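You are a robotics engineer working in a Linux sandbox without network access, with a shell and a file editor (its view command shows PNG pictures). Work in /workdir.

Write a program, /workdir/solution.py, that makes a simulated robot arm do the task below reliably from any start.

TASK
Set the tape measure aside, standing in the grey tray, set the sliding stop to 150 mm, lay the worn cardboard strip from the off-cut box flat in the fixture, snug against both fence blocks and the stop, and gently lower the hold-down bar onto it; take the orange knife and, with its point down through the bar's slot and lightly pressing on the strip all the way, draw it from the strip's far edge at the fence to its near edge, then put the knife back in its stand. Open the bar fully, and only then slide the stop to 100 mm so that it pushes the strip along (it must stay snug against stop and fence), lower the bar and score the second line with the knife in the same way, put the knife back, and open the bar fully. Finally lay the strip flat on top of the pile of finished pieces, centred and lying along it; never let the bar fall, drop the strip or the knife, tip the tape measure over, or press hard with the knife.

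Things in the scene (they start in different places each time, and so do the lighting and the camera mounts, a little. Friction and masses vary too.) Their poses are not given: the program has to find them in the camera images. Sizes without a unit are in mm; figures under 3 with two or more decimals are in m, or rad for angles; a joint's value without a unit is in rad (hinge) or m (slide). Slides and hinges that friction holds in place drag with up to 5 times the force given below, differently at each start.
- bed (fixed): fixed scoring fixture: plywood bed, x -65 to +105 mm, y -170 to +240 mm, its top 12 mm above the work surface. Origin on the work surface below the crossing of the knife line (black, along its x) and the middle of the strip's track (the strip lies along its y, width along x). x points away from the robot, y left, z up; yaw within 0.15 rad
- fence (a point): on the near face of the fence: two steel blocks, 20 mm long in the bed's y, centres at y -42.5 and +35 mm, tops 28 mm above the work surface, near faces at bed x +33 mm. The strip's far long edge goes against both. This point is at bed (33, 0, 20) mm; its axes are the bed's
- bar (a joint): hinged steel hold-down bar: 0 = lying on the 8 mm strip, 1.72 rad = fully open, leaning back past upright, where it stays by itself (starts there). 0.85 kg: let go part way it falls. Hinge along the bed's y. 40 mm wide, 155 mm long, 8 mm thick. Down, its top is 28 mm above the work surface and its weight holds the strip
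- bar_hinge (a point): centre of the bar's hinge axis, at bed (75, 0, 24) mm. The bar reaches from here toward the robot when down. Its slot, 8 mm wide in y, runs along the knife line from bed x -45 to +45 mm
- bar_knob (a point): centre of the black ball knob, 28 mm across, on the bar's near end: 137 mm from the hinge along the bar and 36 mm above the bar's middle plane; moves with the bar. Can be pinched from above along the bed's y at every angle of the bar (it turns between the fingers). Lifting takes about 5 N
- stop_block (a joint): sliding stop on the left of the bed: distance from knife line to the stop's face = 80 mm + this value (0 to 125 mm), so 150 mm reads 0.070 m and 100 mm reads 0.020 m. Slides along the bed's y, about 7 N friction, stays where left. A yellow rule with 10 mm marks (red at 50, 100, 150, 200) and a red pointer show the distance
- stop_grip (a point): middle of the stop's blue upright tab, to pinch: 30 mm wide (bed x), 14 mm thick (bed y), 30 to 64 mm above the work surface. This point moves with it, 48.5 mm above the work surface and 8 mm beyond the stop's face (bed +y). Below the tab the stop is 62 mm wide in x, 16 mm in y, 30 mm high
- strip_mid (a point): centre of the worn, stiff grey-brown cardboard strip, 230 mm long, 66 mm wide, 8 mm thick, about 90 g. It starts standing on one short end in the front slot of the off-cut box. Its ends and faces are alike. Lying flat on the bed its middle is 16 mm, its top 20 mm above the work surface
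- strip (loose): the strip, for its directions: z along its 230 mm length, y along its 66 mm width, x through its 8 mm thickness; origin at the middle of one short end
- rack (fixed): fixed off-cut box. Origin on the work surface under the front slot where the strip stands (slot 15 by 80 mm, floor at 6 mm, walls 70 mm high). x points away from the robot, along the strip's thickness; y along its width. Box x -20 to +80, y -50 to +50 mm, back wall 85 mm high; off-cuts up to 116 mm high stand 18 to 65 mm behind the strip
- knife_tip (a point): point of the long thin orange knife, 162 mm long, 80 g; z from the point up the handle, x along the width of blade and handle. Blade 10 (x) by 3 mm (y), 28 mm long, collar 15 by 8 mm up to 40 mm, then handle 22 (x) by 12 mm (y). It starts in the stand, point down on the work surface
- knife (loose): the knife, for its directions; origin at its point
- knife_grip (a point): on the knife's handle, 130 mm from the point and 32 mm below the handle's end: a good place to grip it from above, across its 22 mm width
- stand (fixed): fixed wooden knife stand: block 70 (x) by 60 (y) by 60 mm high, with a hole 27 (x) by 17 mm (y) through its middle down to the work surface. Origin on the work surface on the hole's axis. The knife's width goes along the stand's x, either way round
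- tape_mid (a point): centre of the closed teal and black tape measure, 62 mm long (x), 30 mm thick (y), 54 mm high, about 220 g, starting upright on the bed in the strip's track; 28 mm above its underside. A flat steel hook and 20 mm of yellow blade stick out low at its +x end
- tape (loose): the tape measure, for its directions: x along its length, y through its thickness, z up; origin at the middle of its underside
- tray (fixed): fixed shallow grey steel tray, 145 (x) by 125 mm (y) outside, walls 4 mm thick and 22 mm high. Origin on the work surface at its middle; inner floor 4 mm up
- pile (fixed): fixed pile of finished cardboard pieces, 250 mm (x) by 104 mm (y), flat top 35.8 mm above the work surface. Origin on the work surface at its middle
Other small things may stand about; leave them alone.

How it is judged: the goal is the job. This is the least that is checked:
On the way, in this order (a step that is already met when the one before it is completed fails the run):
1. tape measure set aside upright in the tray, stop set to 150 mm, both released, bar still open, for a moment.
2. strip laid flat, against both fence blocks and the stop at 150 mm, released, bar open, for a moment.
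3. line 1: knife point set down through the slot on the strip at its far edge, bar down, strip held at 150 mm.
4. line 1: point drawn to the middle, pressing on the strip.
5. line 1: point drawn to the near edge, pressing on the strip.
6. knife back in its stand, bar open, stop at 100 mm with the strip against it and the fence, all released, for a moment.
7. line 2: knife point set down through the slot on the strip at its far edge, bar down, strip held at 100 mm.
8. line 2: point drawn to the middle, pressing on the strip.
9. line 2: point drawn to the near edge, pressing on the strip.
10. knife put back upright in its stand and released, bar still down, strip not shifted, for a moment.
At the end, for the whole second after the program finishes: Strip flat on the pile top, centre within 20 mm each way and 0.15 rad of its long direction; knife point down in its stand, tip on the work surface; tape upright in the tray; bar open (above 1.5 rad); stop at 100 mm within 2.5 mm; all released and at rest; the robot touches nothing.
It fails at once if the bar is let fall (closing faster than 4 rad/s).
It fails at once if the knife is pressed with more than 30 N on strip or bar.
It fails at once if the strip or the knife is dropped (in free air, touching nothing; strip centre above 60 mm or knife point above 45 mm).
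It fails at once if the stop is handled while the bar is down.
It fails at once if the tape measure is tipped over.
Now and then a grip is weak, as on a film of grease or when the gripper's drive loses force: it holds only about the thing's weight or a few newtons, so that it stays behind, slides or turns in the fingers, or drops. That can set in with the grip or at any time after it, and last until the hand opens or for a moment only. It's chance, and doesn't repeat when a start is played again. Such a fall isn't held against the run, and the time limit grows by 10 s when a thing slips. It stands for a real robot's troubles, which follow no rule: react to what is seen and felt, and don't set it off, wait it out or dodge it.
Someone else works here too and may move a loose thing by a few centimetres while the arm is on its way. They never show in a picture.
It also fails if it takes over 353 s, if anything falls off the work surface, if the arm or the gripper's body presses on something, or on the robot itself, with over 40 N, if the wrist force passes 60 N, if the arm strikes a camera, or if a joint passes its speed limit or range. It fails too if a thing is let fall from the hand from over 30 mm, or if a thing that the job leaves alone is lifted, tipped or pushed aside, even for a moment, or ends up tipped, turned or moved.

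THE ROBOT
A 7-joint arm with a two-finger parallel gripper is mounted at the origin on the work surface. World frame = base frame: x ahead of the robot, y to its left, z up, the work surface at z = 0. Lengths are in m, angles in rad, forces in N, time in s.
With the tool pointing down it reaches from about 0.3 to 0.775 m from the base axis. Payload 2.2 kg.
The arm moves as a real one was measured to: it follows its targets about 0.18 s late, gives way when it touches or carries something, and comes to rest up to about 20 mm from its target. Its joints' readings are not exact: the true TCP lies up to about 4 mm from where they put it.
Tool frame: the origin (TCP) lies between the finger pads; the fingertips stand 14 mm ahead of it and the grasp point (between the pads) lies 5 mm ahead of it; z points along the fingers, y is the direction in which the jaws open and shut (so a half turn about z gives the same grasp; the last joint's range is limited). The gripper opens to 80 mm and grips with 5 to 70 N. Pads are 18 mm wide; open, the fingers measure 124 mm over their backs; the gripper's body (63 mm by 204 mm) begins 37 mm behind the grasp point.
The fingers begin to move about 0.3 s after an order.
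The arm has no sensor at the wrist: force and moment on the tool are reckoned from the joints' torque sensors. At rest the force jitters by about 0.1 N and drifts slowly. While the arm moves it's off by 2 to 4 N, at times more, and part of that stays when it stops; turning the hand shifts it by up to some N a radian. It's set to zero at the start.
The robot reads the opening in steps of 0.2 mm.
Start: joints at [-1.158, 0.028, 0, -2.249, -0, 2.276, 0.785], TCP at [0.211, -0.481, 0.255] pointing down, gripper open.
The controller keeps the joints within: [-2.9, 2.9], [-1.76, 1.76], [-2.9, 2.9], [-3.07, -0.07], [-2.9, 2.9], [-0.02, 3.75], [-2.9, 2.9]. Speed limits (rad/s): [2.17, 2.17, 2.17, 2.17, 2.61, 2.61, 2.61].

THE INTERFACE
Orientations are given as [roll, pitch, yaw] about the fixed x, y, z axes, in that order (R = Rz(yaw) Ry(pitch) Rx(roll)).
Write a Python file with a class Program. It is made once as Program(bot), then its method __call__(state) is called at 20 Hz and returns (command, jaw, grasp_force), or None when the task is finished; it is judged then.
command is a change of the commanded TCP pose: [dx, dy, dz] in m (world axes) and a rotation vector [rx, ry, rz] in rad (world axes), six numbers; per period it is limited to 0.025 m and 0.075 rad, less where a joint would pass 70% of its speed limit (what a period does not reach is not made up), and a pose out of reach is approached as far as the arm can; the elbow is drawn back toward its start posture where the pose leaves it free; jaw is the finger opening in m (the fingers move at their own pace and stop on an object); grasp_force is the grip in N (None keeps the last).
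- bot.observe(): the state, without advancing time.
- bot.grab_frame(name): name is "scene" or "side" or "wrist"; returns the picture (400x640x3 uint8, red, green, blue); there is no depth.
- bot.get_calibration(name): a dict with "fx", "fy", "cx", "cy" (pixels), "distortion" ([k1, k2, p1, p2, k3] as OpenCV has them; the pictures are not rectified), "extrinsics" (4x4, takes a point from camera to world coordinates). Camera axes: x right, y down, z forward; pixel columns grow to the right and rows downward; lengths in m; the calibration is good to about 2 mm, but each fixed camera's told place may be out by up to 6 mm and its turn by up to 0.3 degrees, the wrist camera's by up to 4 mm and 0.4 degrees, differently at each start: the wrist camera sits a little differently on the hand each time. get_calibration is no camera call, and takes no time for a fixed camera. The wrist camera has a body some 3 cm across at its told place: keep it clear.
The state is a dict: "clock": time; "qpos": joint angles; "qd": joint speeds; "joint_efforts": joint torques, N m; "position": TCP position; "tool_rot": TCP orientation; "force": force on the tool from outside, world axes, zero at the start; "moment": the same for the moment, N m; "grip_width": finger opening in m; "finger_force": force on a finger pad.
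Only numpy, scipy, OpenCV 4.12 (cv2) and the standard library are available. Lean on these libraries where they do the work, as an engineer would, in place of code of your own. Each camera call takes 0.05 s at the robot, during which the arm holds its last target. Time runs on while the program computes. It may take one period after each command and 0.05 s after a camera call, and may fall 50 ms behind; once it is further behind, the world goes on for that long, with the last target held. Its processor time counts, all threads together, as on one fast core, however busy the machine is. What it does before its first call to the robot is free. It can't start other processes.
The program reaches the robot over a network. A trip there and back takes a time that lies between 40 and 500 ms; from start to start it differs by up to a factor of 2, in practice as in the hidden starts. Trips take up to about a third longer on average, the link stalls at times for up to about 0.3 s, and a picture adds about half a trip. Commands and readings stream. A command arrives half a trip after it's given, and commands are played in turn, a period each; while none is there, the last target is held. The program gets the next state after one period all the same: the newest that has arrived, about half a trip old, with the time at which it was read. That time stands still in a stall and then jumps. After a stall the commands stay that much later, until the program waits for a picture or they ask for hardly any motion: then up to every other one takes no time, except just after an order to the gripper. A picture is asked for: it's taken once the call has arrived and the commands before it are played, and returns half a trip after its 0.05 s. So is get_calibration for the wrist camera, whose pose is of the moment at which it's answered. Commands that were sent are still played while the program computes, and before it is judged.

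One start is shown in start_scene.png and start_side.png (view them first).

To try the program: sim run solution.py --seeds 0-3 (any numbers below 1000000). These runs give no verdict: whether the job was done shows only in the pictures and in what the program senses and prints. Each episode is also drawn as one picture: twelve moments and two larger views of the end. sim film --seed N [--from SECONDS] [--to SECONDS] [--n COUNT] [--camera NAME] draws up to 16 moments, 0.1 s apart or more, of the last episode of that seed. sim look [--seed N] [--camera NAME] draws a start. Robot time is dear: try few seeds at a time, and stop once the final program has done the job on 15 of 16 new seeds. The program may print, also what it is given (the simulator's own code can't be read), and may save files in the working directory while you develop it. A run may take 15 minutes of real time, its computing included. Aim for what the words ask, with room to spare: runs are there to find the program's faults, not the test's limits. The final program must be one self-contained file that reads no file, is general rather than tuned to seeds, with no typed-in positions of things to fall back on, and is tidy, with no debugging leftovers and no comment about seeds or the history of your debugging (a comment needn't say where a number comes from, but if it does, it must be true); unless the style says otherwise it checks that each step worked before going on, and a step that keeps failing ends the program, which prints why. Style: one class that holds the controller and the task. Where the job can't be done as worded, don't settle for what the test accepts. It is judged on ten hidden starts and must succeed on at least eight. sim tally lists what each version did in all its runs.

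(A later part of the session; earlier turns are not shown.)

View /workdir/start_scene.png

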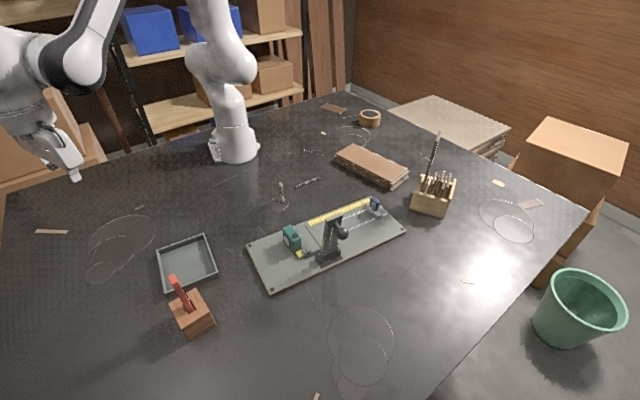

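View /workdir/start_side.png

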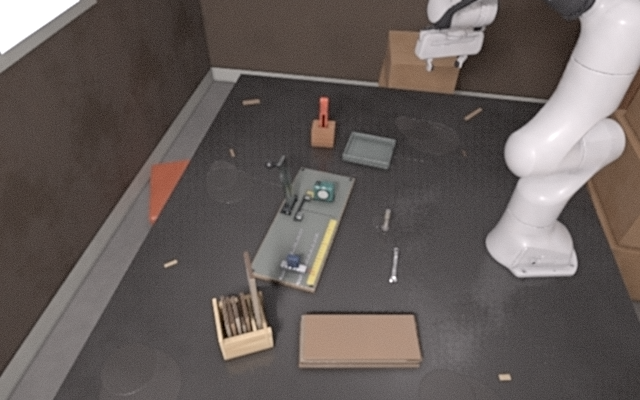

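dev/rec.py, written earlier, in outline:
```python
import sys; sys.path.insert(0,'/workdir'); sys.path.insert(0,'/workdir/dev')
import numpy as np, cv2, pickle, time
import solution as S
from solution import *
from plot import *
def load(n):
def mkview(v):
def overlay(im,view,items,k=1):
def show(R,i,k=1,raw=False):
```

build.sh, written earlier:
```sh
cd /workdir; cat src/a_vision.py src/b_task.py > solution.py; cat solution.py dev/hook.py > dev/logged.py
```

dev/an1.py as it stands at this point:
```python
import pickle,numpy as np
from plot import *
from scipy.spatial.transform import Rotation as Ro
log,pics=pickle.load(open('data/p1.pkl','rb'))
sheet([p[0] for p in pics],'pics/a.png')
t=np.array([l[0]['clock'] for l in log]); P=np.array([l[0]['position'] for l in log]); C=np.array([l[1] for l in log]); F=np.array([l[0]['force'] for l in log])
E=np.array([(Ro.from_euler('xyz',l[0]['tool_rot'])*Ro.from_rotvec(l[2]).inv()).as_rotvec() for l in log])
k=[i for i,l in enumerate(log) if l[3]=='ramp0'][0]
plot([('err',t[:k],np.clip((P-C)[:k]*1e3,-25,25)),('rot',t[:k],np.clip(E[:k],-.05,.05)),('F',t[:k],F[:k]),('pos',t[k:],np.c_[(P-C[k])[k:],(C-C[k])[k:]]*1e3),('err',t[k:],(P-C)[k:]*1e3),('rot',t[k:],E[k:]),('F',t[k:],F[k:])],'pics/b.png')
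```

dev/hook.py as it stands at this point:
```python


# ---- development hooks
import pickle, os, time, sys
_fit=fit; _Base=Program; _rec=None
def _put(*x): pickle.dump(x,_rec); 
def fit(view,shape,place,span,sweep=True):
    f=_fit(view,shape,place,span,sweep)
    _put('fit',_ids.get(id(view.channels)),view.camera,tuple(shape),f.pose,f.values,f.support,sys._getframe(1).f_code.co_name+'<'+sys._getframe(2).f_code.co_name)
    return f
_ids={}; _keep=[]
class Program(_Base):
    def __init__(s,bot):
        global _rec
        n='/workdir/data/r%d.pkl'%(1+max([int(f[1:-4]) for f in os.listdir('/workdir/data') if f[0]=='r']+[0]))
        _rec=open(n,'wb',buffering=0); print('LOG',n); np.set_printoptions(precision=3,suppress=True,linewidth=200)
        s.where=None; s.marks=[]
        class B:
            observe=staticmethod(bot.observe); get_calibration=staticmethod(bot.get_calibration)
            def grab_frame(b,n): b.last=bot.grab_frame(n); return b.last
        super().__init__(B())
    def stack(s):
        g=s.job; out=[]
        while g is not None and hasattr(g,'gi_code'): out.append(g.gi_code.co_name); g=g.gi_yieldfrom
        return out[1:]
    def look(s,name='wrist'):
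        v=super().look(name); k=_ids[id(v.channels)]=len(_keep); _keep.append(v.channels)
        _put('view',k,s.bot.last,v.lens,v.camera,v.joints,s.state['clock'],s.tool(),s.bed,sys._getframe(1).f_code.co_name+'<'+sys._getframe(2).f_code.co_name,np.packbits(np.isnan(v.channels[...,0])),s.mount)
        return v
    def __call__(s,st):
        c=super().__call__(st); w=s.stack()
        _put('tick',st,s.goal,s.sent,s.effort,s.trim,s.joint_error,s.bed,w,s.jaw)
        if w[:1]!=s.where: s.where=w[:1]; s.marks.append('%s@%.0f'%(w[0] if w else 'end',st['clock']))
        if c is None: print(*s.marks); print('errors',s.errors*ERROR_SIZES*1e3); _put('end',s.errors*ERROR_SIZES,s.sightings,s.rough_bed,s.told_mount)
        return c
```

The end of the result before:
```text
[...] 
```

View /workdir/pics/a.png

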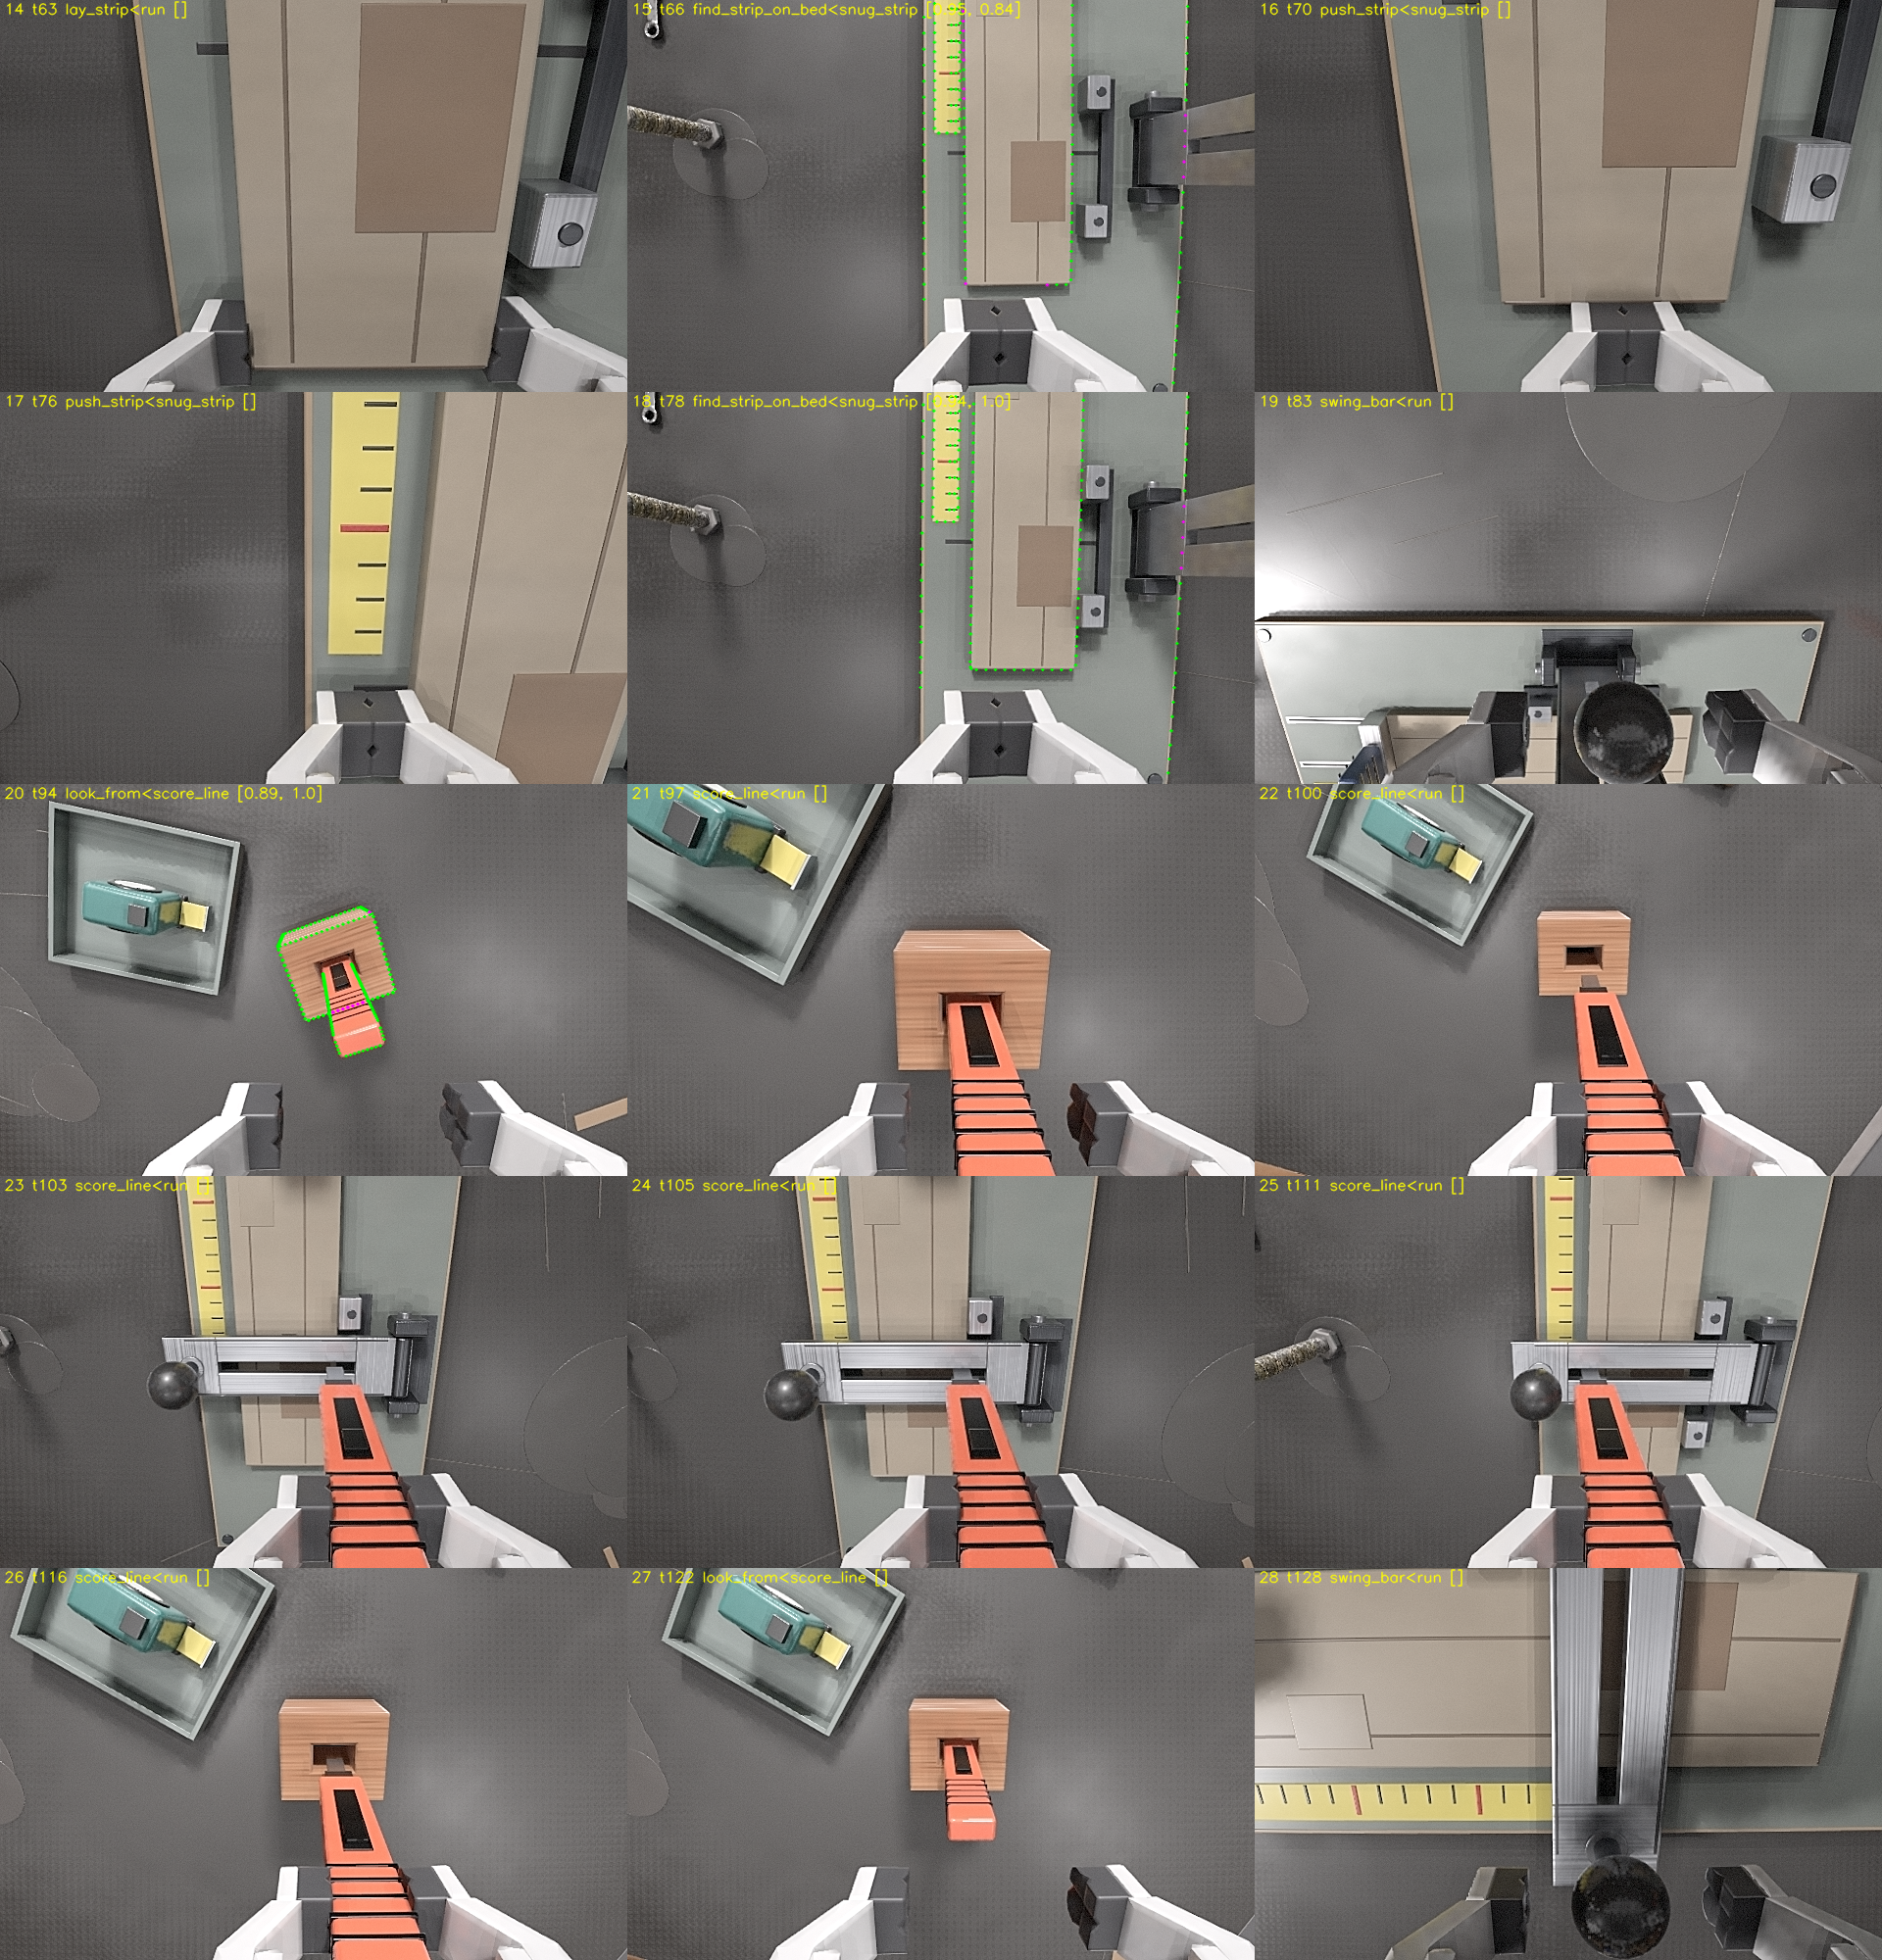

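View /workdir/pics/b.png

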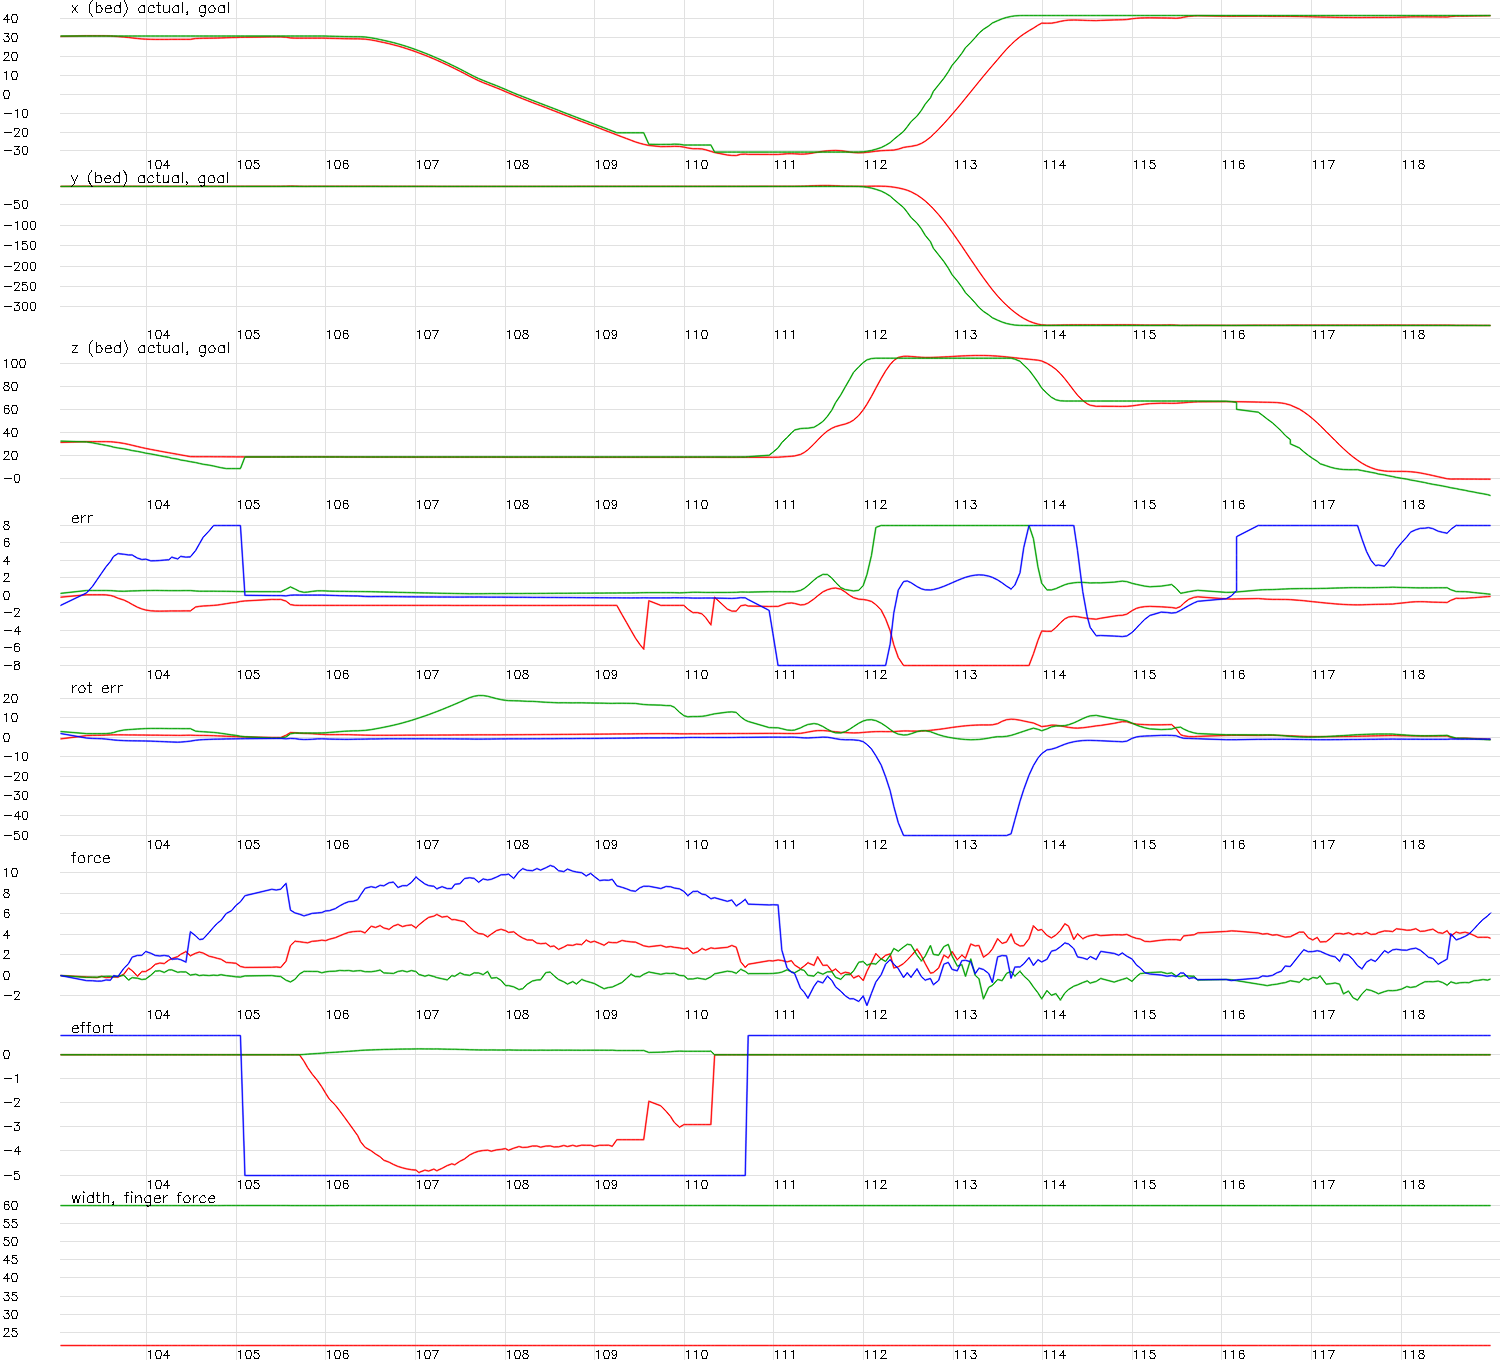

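```bash
cd /workdir; cat > dev/an12.py <<'E'
from rec import *
R=load(5)
def inhand(i0,i1):
    f=[f for f in R['fit'] if f[0]==i0 and len(f[2][0])==len(HANDLE_TOP.point)][-1]
    return inverse(R['view'][i1][6])@f[3]
ims=[]
for (a,b),ids in (((20,21),(22,23,26)),((33,34),(35,))):
    H=inhand(a,b); print(H)
    for i in ids:
        v=R['view'][i]; view=mkview(v); T=v[6]@H
        Zs,Xs=np.meshgrid(np.arange(-10,150,.2),np.arange(-20,20,.1),indexing='ij')
        uv=project(view,apply(T,np.stack([Xs,Xs*0+6,Zs],-1)*MM)).astype(np.float32)
        o=cv2.remap(v[1],uv,None,cv2.INTER_CUBIC)
        for z in range(0,150,10): cv2.putText(o,str(z),(0,(z+10)*5+4),0,.45,(255,255,0)); cv2.line(o,(30,(z+10)*5),(70,(z+10)*5),(255,255,0))
        for x in (-11,-5,0,5,11): cv2.line(o,(200+x*10,0),(200+x*10,40),(255,255,0))
        ims.append(o)
sheet(ims,'pics/a.png',4)
E
python3 dev/an12.py
python3 - <<'E'
s=open('/workdir/dev/hook.py').read()
s=s.replace("        if w[:1]!=s.where","""        weak=s.held_width is not None and st['finger_force']<0.8*min(s.grip,getattr(s,'g0',99)); s.g0=s.grip
        if weak!=getattr(s,'weak',False): s.weak=weak; print('WEAK' if weak else 'firm',round(st['clock'],1),round(st['finger_force'],1),round(st['grip_width']*1e3,1),w[:2])
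        if w[:1]!=s.where""")
open('/workdir/dev/hook.py','w').write(s)
E
sh dev/build.sh; sim run dev/logged.py --seeds 1-4
```

View /workdir/pics/a.png

```text
[[-0.     0.999 -0.035  0.004]
 [ 1.     0.    -0.003  0.   ]
 [-0.003 -0.035 -0.999  0.134]
 [ 0.     0.     0.     1.   ]]
[[-0.     0.999 -0.041  0.005]
 [ 1.     0.     0.002 -0.001]
 [ 0.002 -0.041 -0.999  0.135]
 [ 0.     0.     0.     1.   ]]
seed 1: ran (73.83 s, 1.43 s of it while the program computed)
  peaks (forces smoothed over 0.04 s; joint_speed as a share of its limit): {'wrist_N': 15.34, 'joint_speed': 0.63}
  printed:
    LOG /workdir/data/r6.pkl
    stop 0.19028990382160293 0.6864064456001793
    bed felt 0.025665522382242914
    stop 0.1905835684534184 0.7128694461709962
    stop 0.14746895780313135 0.6935566814981411
    stop 0.15176425817009853 0.7375933833531059
    stop 0.14937900834489481 0.700283546495031
    72 s, lay_strip: can't make out the off-cut box
    Giving up: lay_strip keeps failing.
    survey@0 calibrate@0 set_tape_aside@15 feel_bed@28 set_stop@32 lay_strip@66 end@72
    errors [  3.525   0.797  10.962  -1.234   4.088   0.303  26.099  -1.918 -48.887   2.89   -1.939   0.669   3.328   3.145  -0.687]
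seed 2: ran (267.67 s, 2.31 s of it while the program computed)
  peaks (forces smoothed over 0.04 s; joint_speed as a share of its limit): {'wrist_N': 13.56, 'joint_speed': 0.65}
  printed:
    LOG /workdir/data/r6.pkl
    stop 0.1913546093777554 0.7757281688899682
    bed felt 0.02606347004069072
    stop 0.1912874288522799 0.6924599577859697
    stop 0.14934268441619677 0.7152535372365838
    gaps [4.537 5.135] 4.364290597161702
    gaps [-0.389 -0.286] 0.7183293704404181
    knob error [ 0.526 -0.108 -1.493]
    knife [ 0.045 -0.004  0.012] 0.9052435755318641
    point [32.086 -0.013 19.248]
    drag 1.4463208692536458 [-31.838   0.064  19.031]
    stand [ 0.565 -0.342 -0.436]
    knob error [ 0.69  -0.52   0.748]
    stop 0.149247778756664 0.6783059628033326
    stop 0.0983592193672702 0.7070008808999905
    stop 0.10112157542781838 0.7299039863020922
    gaps [-0.191 -0.195] 3.151802973955578
    gaps [0.298 0.359] 0.30529245346416767
    knob error [-0.263 -0.035 -1.153]
    knife [ 0.052 -0.004  0.01 ] 0.9149609664774601
    point [31.552 -0.075 19.404]
    drag 1.8541671891431257 [-30.35   -0.045  19.123]
    stand [ 0.112 -0.273 -0.268]
    knob error [ 0.679 -0.431  0.767]
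    pile [ 0.004 -0.    -0.   ] 0.9591836734693877
    survey@0 calibrate@0 set_tape_aside@16 feel_bed@28 set_stop@33 lay_strip@48 snug_strip@67 swing_bar@81 score_line@93 swing_bar@129 set_stop@141 snug_strip@167 swing_bar@184 score_line@197 swing_bar@232 pile_strip@244 wait@265 end@266
    errors [ -7.703 -11.736   6.069  -3.806   5.664  -3.84   26.456  -0.59  -52.447  -0.148  -3.805  -0.515  -0.352   0.364  -0.944]
seed 3: ran (242.47 s, 2.22 s of it while the program computed)
  peaks (forces smoothed over 0.04 s; joint_speed as a share of its limit): {'wrist_N': 14.13, 'joint_speed': 0.65}
  printed:
    LOG /workdir/data/r8.pkl
    stop 0.18035053025763687 0.7757414859322939
    bed felt 0.026739089808119967
    stop 0.1805400985563023 0.7211880595638579
    stop 0.14815472953903347 0.6921775448387333
    stop 0.15064660868654073 0.7008675945719187
    gaps [5.142 5.923] 3.7229381541892814
    gaps [-0.419 -0.189] 0.4509784854586363
    knob error [-0.037  0.077 -1.272]
    knife [-0.045 -0.003  0.005] 0.7941581389293135
    point [31.337 -0.121 19.235]
    drag 2.104919970537475 [-31.287  -0.67   19.004]
    stand [ 0.2   -0.755 -0.34 ]
    knob error [ 0.45  -0.2    0.968]
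    stop 0.1506039076405212 0.6635994436448441
    stop 0.09932362423812977 0.6938224247385797
    gaps [-0.397 -0.359] 0.3230079986990958
    knob error [ 0.043  0.093 -1.29 ]
    knife [-0.058 -0.004  0.005] 0.8132329562561406
    point [31.433 -0.114 19.29 ]
    drag 1.4986844457437414 [-34.255  -0.669  18.807]
    stand [ 0.193 -0.705 -0.263]
    knob error [ 0.414 -0.097  0.984]
    pile [ 0.     0.    -0.003] 1.0
    survey@0 calibrate@0 set_tape_aside@15 feel_bed@27 set_stop@31 lay_strip@54 snug_strip@72 swing_bar@86 score_line@99 swing_bar@132 set_stop@144 snug_strip@157 swing_bar@160 score_line@173 swing_bar@207 pile_strip@219 wait@240 end@241
    errors [  0.487  -0.099   6.572  -3.626   2.688  -3.32   25.63   -0.956 -48.717  -0.122  -0.818   2.69    2.152   4.988   0.84 ]
seed 4: ran (241.6 s, 2.05 s of it while the program computed)
  peaks (forces smoothed over 0.04 s; joint_speed as a share of its limit): {'wrist_N': 12.68, 'joint_speed': 0.65}
  printed:
    LOG /workdir/data/r7.pkl
    stop 0.1818187715278358 0.7754771350822482
    bed felt 0.027058754989475714
    stop 0.1820214628167744 0.6886098584571884
    stop 0.14916161638759493 0.772867901770718
    gaps [5.297 6.4  ] 3.5460896273526163
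    gaps [-0.358 -0.138] 0.39553145879173135
    knob error [-0.321 -0.117 -1.316]
    knife [-0.047 -0.002  0.021] 0.8790235442297815
    point [32.052  0.034 19.65 ]
    drag 2.198530263376856 [-31.262   0.553  19.56 ]
    stand [ 0.385 -1.275 -0.249]
    knob error [ 0.878 -0.077  0.487]
    stop 0.14919067419042115 0.7701409334293953
    stop 0.09931038374719992 0.7580931301566143
    gaps [-0.197 -0.235] -0.06331727509785445
    knob error [-0.378 -0.068 -1.233]
    knife [-0.064 -0.003  0.013] 0.7169731353578288
    point [31.869  0.022 19.879]
    drag 1.6578587710534072 [-34.31    0.365  19.492]
    stand [ 0.587 -1.304 -0.202]
    knob error [ 0.883 -0.018  0.499]
    WEAK 231.2 13.3 65.8 ['pile_strip', 'move']
    firm 231.2 70.0 65.1 ['pile_strip', 'move']
    pile [0.004 0.002 0.006] 0.8877551020408163
    survey@0 calibrate@0 set_tape_aside@16 feel_bed@29 set_stop@33 lay_strip@47 snug_strip@66 swing_bar@81 score_line@93 swing_bar@128 set_stop@141 snug_strip@154 swing_bar@158 score_line@170 swing_bar@206 pile_strip@218 wait@239 end@240
    errors [  1.423  -7.243   0.045  -3.227   1.138  -2.465  25.189  -1.727 -43.5     0.177   0.955  -1.673   2.376   3.243   0.302]
seed 1 drawn, picture: /workdir/pics/film_27_1.png
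seed 2 drawn, picture: /workdir/pics/film_27_2.png
seed 3 drawn, picture: /workdir/pics/film_27_3.png
seed 4 drawn, picture: /workdir/pics/film_27_4.png
4 run
```

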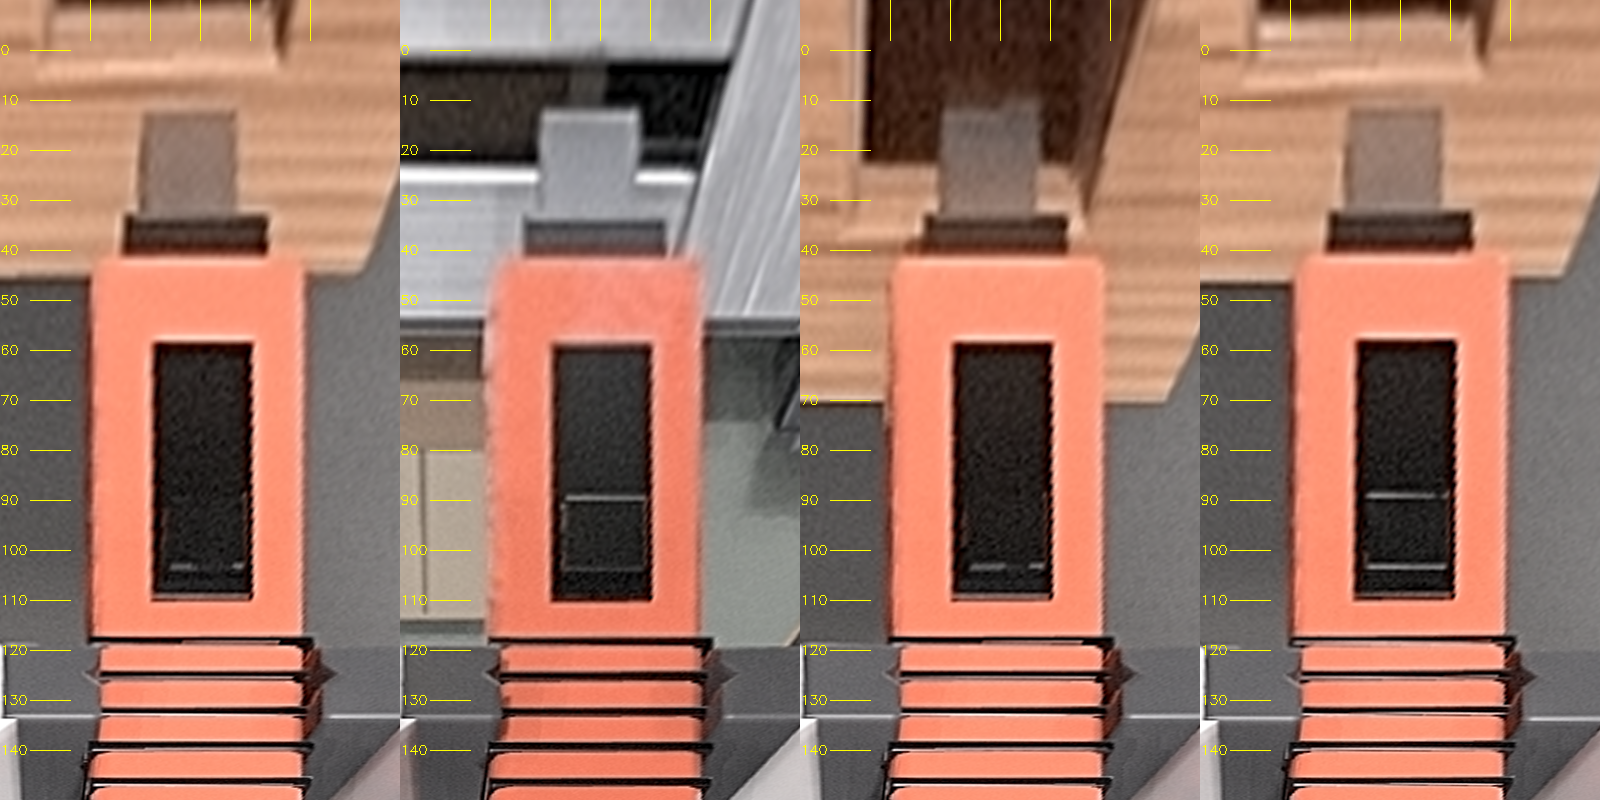

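```bash
cd /workdir; python3 - <<'E'
s=open('/workdir/dev/hook.py').read()
a=s.index("        n='/workdir"); b=s.index("print('LOG'")
s=s[:a]+"""        k=max([int(f[1:-4]) for f in os.listdir('/workdir/data') if f[0]=='r']+[0])
        while 1:
            k+=1; n='/workdir/data/r%d.pkl'%k
            try: _rec=open(n,'xb',buffering=0); break
            except FileExistsError: pass
        """+s[b:]
open('/workdir/dev/hook.py','w').write(s)
E
python3 dev/rec.py 8 m 36 54; cp pics/b.png pics/a.png;  python3 dev/rec.py 8 m 186 198 0.135; sim film --seed 1 --from 66 --to 73 --n 6 --camera wrist
```

View /workdir/pics/a.png

View /workdir/pics/b.png

View /workdir/pics/film_27_1.png

```text
picture: /workdir/pics/part_0_1.png
```

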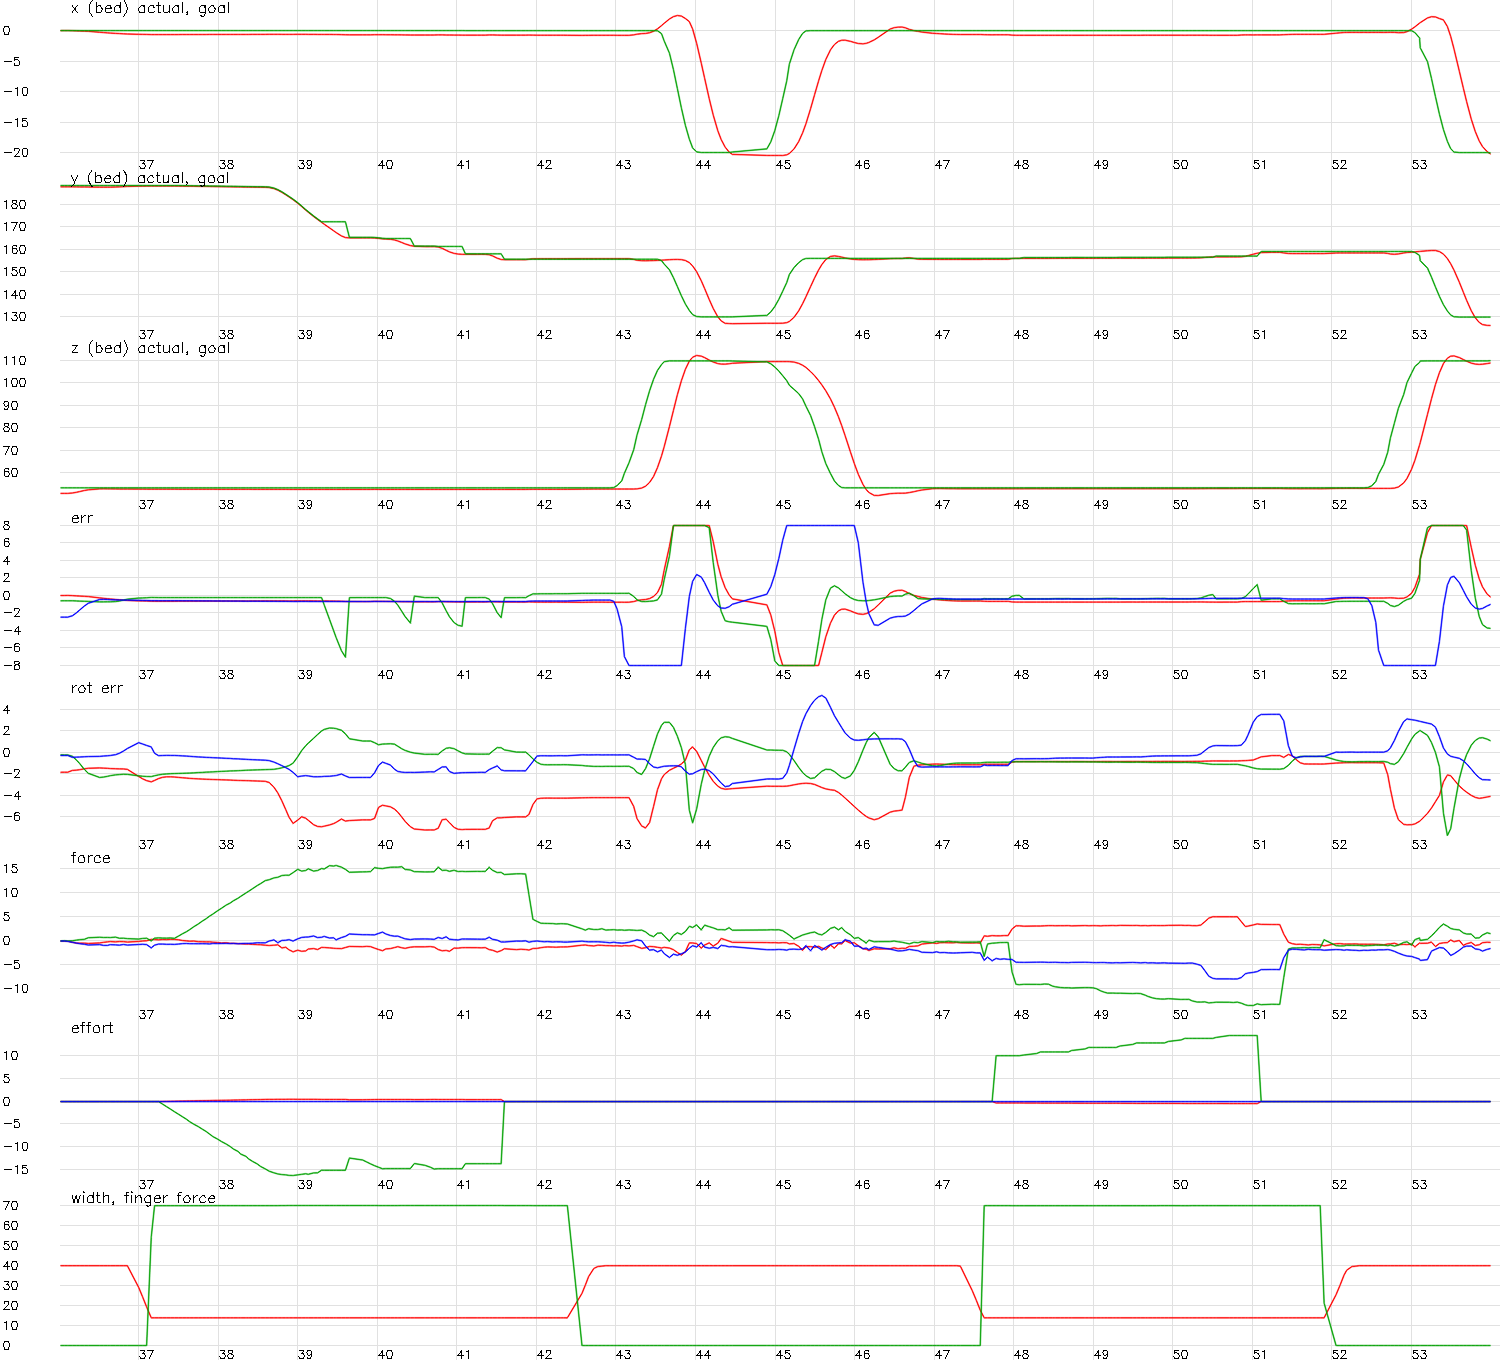

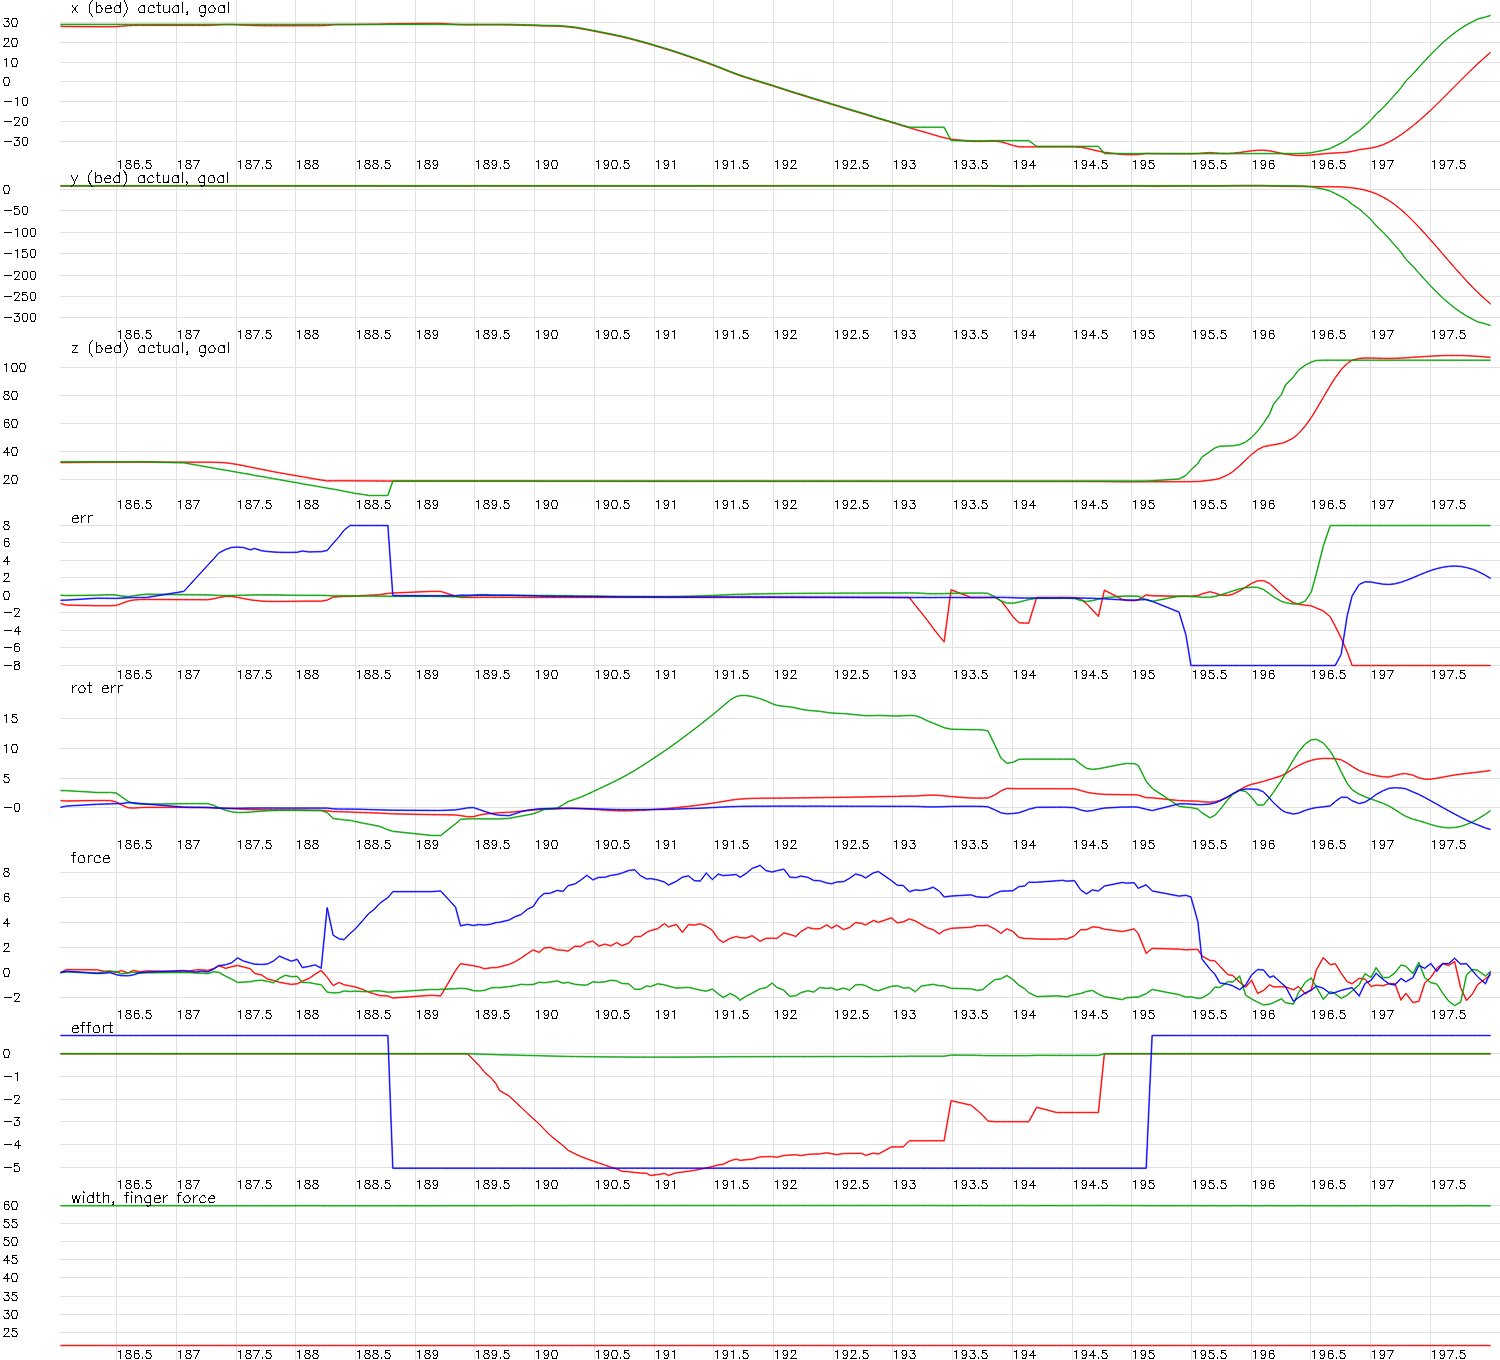

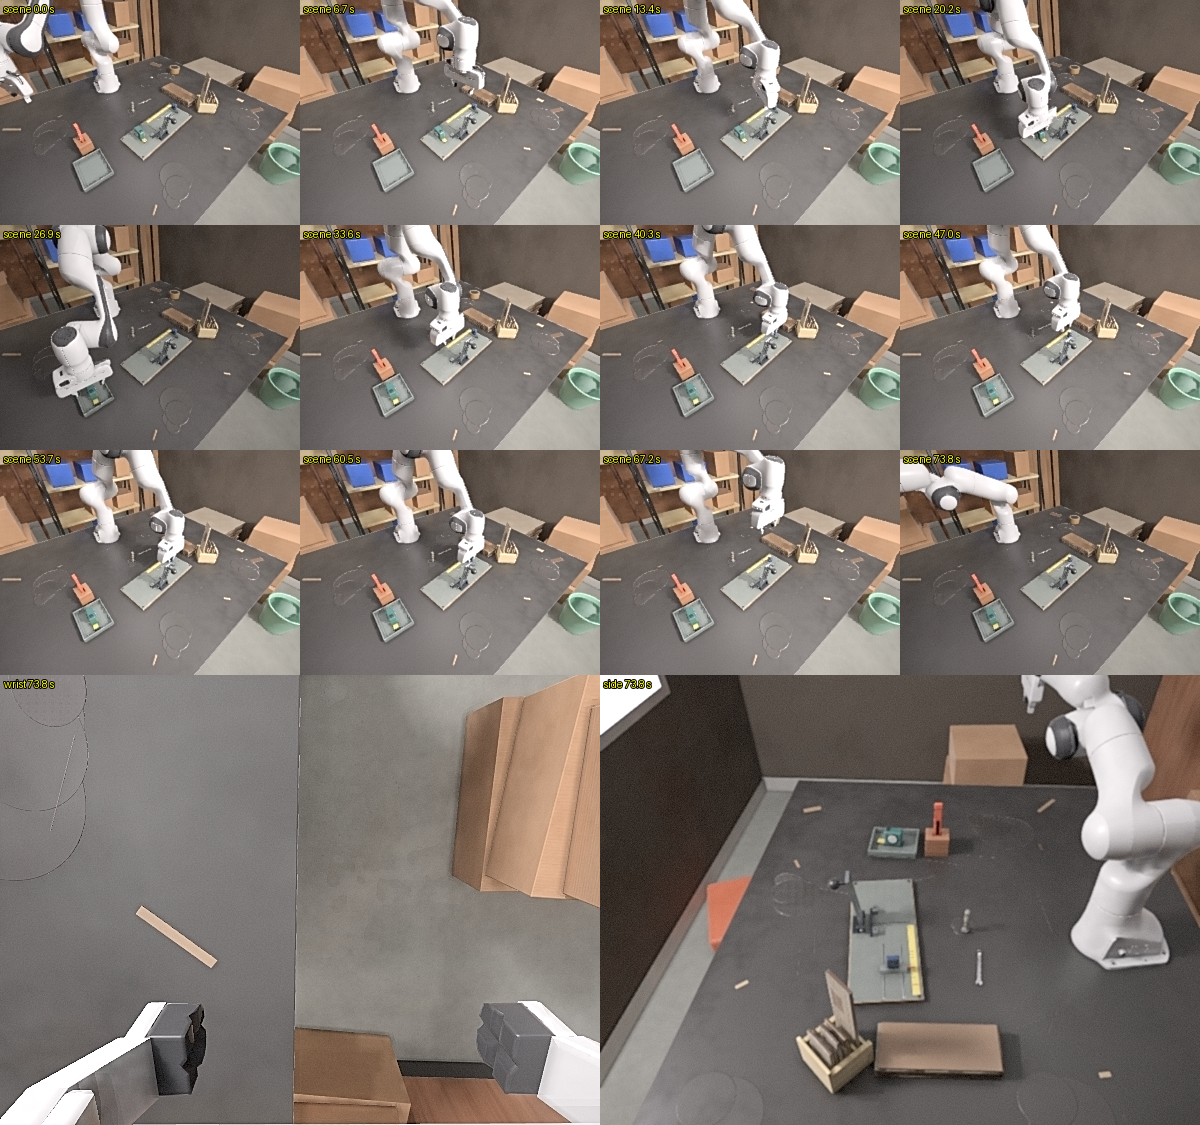

